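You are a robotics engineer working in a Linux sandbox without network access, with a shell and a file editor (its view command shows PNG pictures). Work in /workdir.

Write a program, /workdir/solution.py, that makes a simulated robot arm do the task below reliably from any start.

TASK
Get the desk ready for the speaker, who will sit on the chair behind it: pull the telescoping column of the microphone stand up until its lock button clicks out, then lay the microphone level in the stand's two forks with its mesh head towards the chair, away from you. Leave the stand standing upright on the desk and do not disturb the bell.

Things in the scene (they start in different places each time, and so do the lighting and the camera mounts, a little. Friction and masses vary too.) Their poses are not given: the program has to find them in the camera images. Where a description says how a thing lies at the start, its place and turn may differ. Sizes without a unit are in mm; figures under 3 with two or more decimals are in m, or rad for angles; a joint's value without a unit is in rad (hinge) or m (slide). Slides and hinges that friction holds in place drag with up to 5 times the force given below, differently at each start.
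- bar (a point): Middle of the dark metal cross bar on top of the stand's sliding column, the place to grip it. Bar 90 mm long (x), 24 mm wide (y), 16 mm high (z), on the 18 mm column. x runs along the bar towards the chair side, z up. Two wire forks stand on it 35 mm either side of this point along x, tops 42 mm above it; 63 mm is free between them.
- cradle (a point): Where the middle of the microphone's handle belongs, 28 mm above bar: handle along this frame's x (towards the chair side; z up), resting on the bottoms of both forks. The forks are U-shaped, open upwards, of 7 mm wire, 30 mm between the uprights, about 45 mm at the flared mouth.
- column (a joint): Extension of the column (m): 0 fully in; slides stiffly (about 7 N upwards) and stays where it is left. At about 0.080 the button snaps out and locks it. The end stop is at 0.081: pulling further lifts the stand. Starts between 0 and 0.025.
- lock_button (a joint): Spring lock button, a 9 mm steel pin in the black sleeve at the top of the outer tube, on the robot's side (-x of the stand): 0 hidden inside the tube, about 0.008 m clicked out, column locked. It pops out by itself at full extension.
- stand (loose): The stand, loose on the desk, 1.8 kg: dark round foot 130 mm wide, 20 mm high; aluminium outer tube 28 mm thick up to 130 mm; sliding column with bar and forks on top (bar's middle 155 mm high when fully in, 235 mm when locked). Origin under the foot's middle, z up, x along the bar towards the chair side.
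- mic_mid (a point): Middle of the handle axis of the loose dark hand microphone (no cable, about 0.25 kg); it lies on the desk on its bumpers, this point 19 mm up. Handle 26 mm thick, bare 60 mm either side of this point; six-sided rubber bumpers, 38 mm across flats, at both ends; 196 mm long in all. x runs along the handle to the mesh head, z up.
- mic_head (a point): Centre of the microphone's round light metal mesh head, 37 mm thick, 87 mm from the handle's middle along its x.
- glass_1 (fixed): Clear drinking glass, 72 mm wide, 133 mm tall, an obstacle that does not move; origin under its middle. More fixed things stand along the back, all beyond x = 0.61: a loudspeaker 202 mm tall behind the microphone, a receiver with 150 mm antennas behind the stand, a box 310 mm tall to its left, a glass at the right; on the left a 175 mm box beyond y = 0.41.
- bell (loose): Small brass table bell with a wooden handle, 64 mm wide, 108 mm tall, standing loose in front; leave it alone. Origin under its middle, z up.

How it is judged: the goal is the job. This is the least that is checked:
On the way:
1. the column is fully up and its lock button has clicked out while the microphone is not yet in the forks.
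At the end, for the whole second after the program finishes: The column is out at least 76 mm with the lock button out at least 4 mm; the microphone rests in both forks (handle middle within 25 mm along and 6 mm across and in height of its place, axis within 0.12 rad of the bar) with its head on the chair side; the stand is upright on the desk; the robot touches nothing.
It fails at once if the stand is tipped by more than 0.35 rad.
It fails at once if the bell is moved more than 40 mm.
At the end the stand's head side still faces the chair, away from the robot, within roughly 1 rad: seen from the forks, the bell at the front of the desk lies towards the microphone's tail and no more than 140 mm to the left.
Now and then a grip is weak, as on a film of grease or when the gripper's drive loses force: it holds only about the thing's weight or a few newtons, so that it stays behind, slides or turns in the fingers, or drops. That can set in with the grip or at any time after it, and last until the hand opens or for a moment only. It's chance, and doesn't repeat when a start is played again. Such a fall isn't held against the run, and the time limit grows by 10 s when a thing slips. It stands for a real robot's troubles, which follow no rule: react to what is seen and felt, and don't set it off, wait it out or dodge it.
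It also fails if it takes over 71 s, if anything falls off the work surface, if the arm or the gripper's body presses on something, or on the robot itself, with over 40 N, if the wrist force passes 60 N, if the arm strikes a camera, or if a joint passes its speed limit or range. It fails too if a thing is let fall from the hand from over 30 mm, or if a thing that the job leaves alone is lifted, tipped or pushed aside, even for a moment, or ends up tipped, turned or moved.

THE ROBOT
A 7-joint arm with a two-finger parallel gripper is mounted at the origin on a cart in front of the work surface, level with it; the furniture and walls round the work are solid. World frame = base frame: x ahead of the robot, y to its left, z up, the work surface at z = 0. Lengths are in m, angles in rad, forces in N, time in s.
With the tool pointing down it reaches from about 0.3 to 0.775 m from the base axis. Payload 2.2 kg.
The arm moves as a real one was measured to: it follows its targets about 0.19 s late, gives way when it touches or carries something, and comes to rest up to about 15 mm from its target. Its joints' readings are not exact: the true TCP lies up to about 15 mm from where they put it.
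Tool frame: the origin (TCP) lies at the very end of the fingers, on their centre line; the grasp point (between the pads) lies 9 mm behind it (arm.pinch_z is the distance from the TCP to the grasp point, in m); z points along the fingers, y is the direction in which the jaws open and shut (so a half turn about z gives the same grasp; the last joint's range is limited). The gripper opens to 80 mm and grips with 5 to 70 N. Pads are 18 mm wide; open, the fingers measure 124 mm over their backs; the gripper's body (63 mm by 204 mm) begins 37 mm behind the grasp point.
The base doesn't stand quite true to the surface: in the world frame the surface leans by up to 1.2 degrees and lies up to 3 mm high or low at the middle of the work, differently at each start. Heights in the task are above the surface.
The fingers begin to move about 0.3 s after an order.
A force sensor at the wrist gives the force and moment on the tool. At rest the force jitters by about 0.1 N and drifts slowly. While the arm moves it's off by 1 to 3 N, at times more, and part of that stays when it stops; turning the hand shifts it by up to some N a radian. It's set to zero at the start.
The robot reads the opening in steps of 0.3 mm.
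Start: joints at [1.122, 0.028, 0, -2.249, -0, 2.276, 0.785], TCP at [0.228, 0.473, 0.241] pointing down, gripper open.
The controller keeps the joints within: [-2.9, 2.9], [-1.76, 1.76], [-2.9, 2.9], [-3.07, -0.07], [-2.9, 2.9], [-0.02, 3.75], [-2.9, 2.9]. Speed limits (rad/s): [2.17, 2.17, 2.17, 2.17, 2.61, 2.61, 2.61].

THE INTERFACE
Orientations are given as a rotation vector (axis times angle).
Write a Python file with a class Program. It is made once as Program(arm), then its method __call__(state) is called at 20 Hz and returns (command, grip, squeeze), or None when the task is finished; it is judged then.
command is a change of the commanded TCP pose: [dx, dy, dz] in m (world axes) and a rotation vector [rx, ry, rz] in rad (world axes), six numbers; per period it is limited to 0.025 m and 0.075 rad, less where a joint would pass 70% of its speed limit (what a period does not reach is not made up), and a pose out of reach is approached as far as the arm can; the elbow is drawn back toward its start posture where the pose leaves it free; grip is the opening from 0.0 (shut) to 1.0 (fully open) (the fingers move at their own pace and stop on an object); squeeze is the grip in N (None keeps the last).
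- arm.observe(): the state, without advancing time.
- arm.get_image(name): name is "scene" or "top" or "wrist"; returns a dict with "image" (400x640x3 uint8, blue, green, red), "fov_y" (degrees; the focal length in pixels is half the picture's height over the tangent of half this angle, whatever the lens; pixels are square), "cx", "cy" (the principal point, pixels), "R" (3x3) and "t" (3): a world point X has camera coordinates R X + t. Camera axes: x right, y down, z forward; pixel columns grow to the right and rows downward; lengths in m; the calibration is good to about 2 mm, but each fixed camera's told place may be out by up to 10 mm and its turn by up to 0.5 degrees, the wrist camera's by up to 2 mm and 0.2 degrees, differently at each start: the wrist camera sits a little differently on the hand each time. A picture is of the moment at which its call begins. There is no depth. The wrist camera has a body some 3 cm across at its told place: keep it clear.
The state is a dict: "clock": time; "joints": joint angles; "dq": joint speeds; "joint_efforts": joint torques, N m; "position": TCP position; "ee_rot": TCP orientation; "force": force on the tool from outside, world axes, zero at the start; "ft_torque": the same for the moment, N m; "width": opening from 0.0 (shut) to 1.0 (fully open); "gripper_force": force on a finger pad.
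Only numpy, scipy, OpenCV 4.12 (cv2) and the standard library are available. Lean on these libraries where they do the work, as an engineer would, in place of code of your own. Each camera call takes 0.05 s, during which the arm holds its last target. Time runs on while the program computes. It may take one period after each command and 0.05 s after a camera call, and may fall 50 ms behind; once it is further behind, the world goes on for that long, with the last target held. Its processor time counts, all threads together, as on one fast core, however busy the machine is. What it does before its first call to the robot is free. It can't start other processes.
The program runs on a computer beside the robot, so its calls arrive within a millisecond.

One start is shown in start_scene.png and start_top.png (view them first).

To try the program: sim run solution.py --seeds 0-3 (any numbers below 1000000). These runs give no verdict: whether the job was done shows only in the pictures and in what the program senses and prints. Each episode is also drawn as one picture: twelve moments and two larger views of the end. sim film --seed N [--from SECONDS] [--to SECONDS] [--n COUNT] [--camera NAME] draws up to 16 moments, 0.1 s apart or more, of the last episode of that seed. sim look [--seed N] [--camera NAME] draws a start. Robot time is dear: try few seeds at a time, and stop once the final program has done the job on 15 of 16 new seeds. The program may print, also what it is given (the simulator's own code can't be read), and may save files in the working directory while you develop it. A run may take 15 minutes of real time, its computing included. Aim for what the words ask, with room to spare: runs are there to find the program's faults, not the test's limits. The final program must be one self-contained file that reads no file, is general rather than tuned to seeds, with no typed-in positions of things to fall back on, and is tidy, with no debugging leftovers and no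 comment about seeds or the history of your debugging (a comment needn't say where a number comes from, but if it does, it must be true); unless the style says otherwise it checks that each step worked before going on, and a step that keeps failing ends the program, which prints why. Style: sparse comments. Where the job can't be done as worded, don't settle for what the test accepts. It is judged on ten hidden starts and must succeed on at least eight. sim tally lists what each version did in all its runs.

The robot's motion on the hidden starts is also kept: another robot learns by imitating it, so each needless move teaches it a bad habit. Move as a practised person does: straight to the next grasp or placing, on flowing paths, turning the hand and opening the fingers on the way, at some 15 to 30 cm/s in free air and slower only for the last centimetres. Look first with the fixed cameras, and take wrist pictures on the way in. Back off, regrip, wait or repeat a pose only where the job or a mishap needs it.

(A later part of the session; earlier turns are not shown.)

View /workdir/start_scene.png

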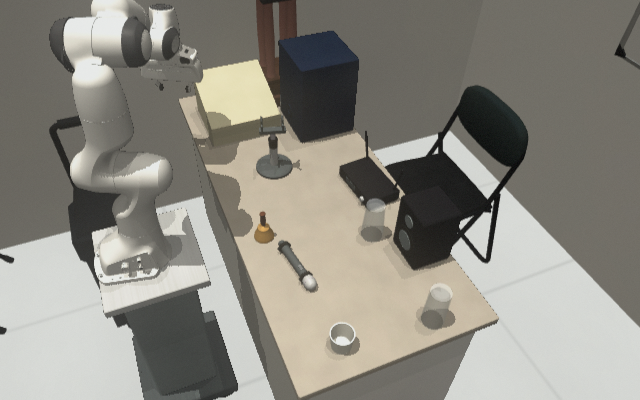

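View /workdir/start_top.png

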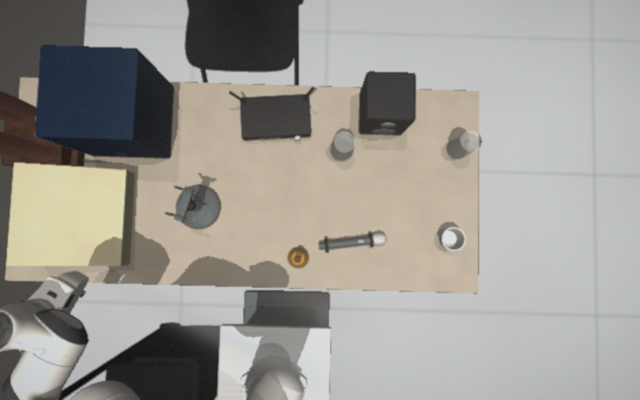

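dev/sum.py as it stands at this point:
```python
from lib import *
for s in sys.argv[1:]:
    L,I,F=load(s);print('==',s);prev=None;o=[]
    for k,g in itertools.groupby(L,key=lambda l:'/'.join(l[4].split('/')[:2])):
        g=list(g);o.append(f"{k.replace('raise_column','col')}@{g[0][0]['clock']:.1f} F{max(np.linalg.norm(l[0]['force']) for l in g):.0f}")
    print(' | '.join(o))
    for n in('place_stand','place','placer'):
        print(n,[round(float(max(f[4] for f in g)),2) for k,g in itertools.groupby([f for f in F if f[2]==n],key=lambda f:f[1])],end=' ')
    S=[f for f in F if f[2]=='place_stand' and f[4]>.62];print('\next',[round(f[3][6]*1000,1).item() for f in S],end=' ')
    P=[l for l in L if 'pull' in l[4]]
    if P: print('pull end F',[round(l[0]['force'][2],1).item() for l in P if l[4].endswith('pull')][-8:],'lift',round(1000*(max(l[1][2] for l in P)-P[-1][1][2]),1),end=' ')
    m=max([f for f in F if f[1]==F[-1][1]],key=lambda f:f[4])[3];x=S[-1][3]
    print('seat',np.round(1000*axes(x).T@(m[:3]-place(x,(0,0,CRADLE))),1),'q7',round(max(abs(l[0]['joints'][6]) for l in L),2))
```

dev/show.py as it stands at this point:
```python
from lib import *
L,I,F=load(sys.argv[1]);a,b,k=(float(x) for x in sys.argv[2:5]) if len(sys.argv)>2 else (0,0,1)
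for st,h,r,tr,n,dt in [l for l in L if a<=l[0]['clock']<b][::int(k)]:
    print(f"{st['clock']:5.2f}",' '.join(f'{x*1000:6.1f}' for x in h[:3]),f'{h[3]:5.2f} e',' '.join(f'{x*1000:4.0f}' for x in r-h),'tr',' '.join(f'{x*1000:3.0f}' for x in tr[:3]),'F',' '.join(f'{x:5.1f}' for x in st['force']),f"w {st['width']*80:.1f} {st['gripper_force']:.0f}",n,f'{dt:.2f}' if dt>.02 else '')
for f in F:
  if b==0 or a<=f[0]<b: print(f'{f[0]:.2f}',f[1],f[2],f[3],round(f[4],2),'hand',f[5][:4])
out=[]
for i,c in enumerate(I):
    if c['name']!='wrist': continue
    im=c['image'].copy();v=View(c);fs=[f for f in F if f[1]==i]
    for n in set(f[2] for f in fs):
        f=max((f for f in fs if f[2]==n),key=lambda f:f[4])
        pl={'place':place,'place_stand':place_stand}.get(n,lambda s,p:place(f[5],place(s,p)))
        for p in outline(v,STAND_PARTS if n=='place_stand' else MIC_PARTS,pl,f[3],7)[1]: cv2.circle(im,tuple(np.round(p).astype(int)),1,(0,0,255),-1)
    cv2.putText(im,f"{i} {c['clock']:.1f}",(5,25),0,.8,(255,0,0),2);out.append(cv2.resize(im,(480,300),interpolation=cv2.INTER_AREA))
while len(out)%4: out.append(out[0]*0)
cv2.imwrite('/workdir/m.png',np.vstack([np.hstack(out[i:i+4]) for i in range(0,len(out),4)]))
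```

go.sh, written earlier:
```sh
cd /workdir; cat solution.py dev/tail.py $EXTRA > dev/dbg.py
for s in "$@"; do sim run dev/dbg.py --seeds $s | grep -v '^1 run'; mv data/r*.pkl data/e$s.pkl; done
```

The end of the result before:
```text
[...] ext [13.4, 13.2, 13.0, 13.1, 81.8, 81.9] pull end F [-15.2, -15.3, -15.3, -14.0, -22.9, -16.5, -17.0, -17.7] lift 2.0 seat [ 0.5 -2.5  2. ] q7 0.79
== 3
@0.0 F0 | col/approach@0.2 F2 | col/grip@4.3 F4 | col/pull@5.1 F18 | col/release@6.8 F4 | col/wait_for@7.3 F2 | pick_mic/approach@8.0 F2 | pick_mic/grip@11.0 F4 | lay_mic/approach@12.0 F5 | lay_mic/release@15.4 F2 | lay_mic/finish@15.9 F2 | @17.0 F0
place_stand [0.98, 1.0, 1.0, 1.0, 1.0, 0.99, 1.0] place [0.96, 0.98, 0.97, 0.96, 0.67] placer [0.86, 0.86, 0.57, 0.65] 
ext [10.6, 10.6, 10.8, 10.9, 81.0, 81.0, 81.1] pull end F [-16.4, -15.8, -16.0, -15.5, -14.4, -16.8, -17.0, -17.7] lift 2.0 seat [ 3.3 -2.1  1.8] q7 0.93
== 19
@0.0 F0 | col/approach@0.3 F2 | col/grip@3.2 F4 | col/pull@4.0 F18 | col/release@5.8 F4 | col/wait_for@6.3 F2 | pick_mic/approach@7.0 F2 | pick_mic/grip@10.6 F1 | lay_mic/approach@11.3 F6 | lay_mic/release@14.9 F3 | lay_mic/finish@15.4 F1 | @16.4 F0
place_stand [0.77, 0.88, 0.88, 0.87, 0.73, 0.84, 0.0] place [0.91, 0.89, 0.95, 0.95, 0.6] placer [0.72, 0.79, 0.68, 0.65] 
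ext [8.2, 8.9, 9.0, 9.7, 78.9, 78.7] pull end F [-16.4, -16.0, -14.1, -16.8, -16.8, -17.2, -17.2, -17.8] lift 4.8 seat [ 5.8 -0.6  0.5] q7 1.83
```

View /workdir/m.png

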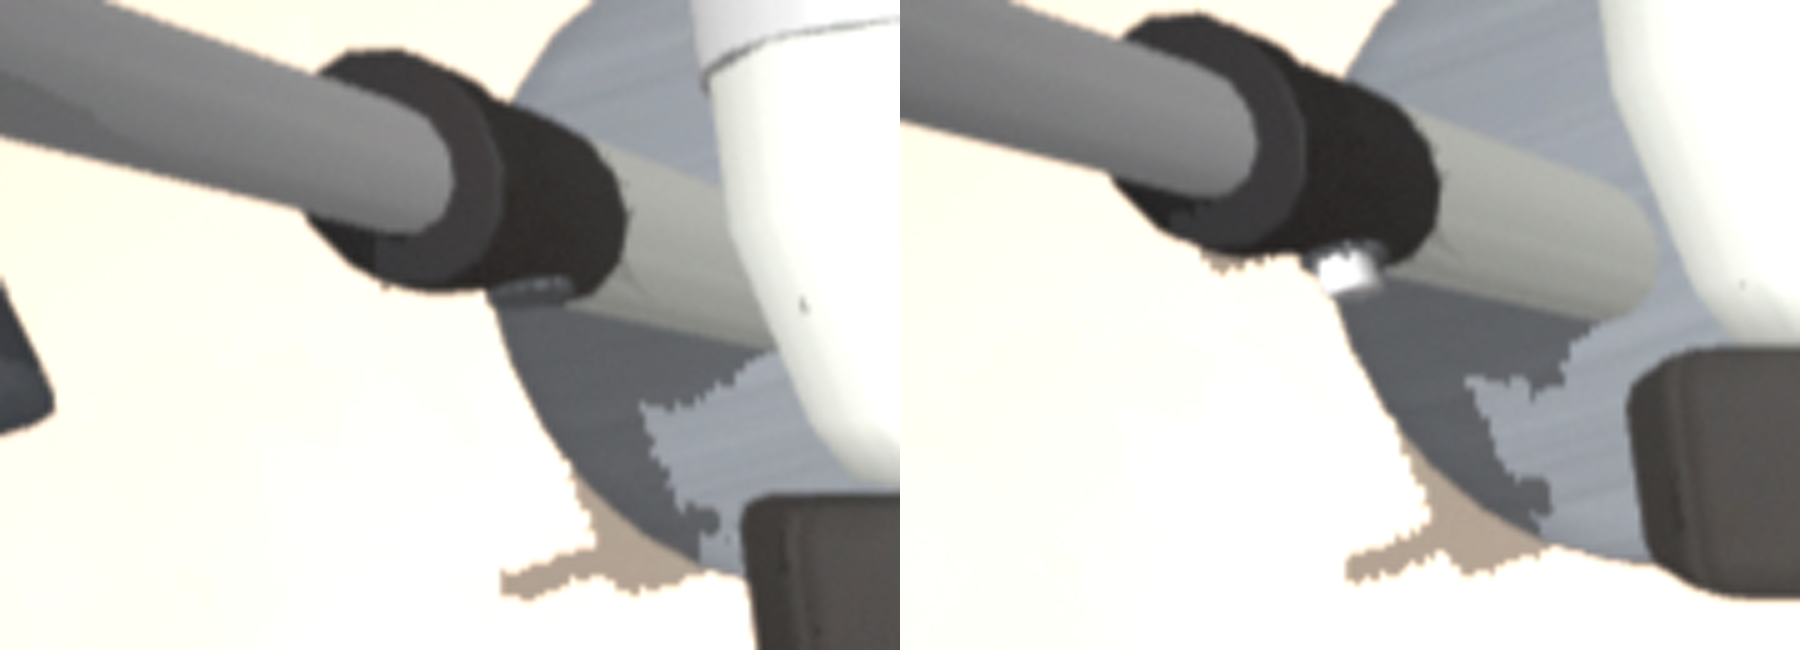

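```bash
cd /workdir; bash dev/go.sh 11 13 27 58 111;python3 dev/sum.py 11 13 27 58 111; python3 dev/show.py 11 >/dev/null
```

View /workdir/m.png

```text
seed 11: ran (17.57 s, 0.07 s of it while the program computed)
  peaks (forces smoothed over 0.04 s; joint_speed as a share of its limit): {'wrist_N': 17.67, 'joint_speed': 0.36}
  printed:
    Done: the column is locked and the microphone lies in the forks.
    grasp [0. 0. 0. 0. 0.] stand [ 0.4031  0.2192  0.2312 -0.542  -0.0337 -0.0086  0.078 ]
seed 11 drawn, picture: /workdir/pics/film_27_11.png
seed 13: ran (19.55 s, 0.05 s of it while the program computed)
  peaks (forces smoothed over 0.04 s; joint_speed as a share of its limit): {'wrist_N': 17.83, 'joint_speed': 0.43}
  printed:
    Done: the column is locked and the microphone lies in the forks.
    grasp [0. 0. 0. 0. 0.] stand [ 0.6017  0.2004  0.241  -0.2643 -0.0119 -0.018   0.0812]
seed 13 drawn, picture: /workdir/pics/film_28_13.png
seed 27: ran (26.5 s)
  peaks (forces smoothed over 0.04 s; joint_speed as a share of its limit): {'wrist_N': 17.76, 'joint_speed': 0.51}
  printed:
    No room for the hand: pushing the microphone clear.
    Done: the column is locked and the microphone lies in the forks.
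    grasp [ 0.     -3.1416  0.      0.      0.    ] stand [ 0.4621 -0.0107  0.2411 -0.2066 -0.0225 -0.005   0.0803]
seed 27 drawn, picture: /workdir/pics/film_29_27.png
seed 58: ran (51.08 s, 0.17 s of it while the program computed)
  peaks (forces smoothed over 0.04 s; joint_speed as a share of its limit): {'wrist_N': 30.66, 'joint_speed': 0.69}
  printed:
    The hand did not get to the microphone (touched).
    The hand did not get to the microphone (unseen).
    The hand did not get to the microphone (touched).
    The hand did not get to the microphone (unseen).
    The hand did not get to the microphone (touched).
    Stopped: the microphone could not be brought into the forks
    grasp [0. 0. 0. 0. 0.] stand [ 0.4484  0.1237  0.2393 -0.3334 -0.0024 -0.0058  0.0809]
seed 58 drawn, picture: /workdir/pics/film_30_58.png
seed 111: ran (18.75 s)
  peaks (forces smoothed over 0.04 s; joint_speed as a share of its limit): {'wrist_N': 17.89, 'joint_speed': 0.31}
  printed:
    Done: the column is locked and the microphone lies in the forks.
    grasp [ 0.018  0.     0.3   -0.3    0.   ] stand [ 0.5774  0.0091  0.2392  0.1902 -0.001  -0.0355  0.0808]
seed 111 drawn, picture: /workdir/pics/film_31_111.png
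== 11
@0.0 F0 | col/approach@0.2 F2 | col/grip@3.2 F6 | col/pull@4.0 F18 | col/release@5.7 F6 | col/wait_for@6.2 F2 | pick_mic/approach@6.9 F3 | pick_mic/grip@10.2 F2 | lay_mic/approach@11.1 F6 | lay_mic/release@14.7 F4 | lay_mic/finish@15.2 F1 | @16.2 F0
place_stand [0.87, 0.86, 0.9, 0.79, 0.64, 0.98, 0.0] place [0.45, 0.94, 0.95, 0.96, 0.5] placer [0.9, 0.87, 0.71, 0.75] 
ext [6.3, 6.1, 5.8, 5.7, 78.1, 78.0] pull end F [-15.9, -15.5, -15.5, -15.4, -13.6, -14.3, -16.9, -17.1] lift 1.4 seat [ 5.1 -1.8 -0.5] q7 2.26
== 13
@0.0 F0 | col/approach@0.2 F2 | col/grip@3.8 F6 | col/pull@4.8 F18 | col/release@6.5 F4 | col/wait_for@7.0 F2 | pick_mic/approach@7.7 F2 | pick_mic/grip@11.8 F11 | lay_mic/approach@12.7 F9 | lay_mic/release@16.6 F3 | lay_mic/finish@17.1 F2 | @18.2 F1
place_stand [1.0, 1.0, 0.96, 0.93, 0.93, 0.82, 0.0] place [0.9, 0.87, 0.96, 0.97, 0.79] placer [0.77, 0.71, 0.66, 0.57] 
ext [-0.6, -0.3, -0.2, -0.3, 81.2, 81.2] pull end F [-16.3, -15.2, -14.9, -12.8, -13.4, -16.3, -16.6, -17.4] lift 2.1 seat [ 6.6 -0.8  1.3] q7 1.41
== 27
@0.0 F0 | col/approach@0.1 F2 | col/grip@4.0 F5 | col/pull@4.8 F18 | col/release@6.6 F6 | col/wait_for@7.1 F2 | pick_mic/approach@7.8 F3 | pick_mic/finish@10.9 F5 | find_mic_again/finish@12.5 F5 | find_mic_again@13.8 F2 | pick_mic/approach@14.1 F2 | pick_mic/grip@17.1 F4 | lay_mic/approach@18.4 F5 | lay_mic/release@23.6 F5 | lay_mic/finish@24.1 F2 | @25.1 F1
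place_stand [1.0, 1.0, 1.0, 0.89, 0.63, 1.0, 1.0, 1.0] place [0.96, 0.95, 0.95, 0.98, 0.97, 0.97, 0.97, 0.97, 0.97, 0.96, 0.97, 0.97, 0.57] placer [0.74, 0.81, 0.81, 0.68, 0.62, 0.61, 0.65] 
ext [2.7, 2.3, 2.2, 2.4, 79.8, 80.1, 80.5, 80.3] pull end F [-15.4, -15.1, -15.0, -15.3, -14.2, -16.4, -16.8, -17.4] lift 1.6 seat [ 4.9 -1.4  0.1] q7 2.45
== 58
@0.0 F0 | col/approach@0.2 F2 | col/grip@3.6 F5 | col/pull@4.4 F18 | col/release@6.1 F7 | col/wait_for@6.6 F2 | pick_mic/approach@7.3 F3 | find_mic_again/finish@9.9 F23 | find_mic_again@10.6 F2 | pick_mic/approach@10.8 F2 | pick_mic/grip@12.7 F15 | lay_mic/approach@14.5 F12 | lay_mic/bed_down@18.1 F7 | lay_mic/release@18.2 F8 | lay_mic/finish@18.7 F2 | find_mic_again/finish@19.7 F2 | find_mic_again@20.1 F2 | find_mic_again/finish@20.4 F2 | find_mic_again@22.8 F1 | pick_mic/approach@23.4 F2 | find_mic_again/finish@28.8 F3 | find_mic_again@29.8 F2 | pick_mic/approach@30.2 F2 | find_mic_again/finish@32.2 F24 | find_mic_again@32.9 F1 | find_mic_again/finish@33.2 F2 | find_mic_again@36.6 F1 | pick_mic/approach@37.0 F2 | find_mic_again/finish@42.3 F2 | find_mic_again@43.3 F1 | pick_mic/approach@43.5 F3 | find_mic_again/finish@45.5 F37 | find_mic_again@46.0 F1 | find_mic_again/finish@46.3 F2 | find_mic_again@49.6 F1 | @49.8 F0
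place_stand [1.0, 1.0, 1.0, 0.85, 0.65, 0.55, 0.36] place [0.89, 0.9, 0.69, 0.62, 0.52, 0.46, 0.37, 0.36, 0.32, 0.02, 0.0, 0.0, 0.0, 0.0, 0.0, 0.0, 0.01, 0.0, 0.0, 0.0, 0.0, 0.0, 0.01, 0.0, 0.0, 0.01, 0.0, 0.0] placer [0.29, 0.25, 0.24, 0.21] 
ext [3.0, 3.3, 3.4, 3.4, 80.9] pull end F [-15.8, -16.1, -15.8, -15.6, -13.5, -14.0, -16.9, -17.2] lift 1.5 seat [ 342.9 -255.1 -250.6] q7 2.76
== 111
@0.0 F0 | col/approach@0.1 F2 | col/grip@4.2 F7 | col/pull@5.0 F18 | col/release@6.8 F8 | col/wait_for@7.3 F2 | pick_mic/approach@8.0 F2 | pick_mic/grip@11.5 F1 | lay_mic/approach@12.3 F4 | lay_mic/release@15.9 F3 | lay_mic/finish@16.4 F2 | @17.4 F1
place_stand [0.98, 1.0, 1.0, 1.0, 0.97, 0.91, 0.0, 0.0] place [0.87, 0.9, 0.89, 0.9, 0.51] placer [0.71, 0.63, 0.53, 0.74, 0.74] 
ext [5.6, 5.6, 5.6, 5.6, 80.8, 80.8] pull end F [-15.0, -15.3, -13.6, -16.0, -16.4, -17.1, -17.6, -17.4] lift 1.9 seat [-4.6 -2.   0.1] q7 0.79
```

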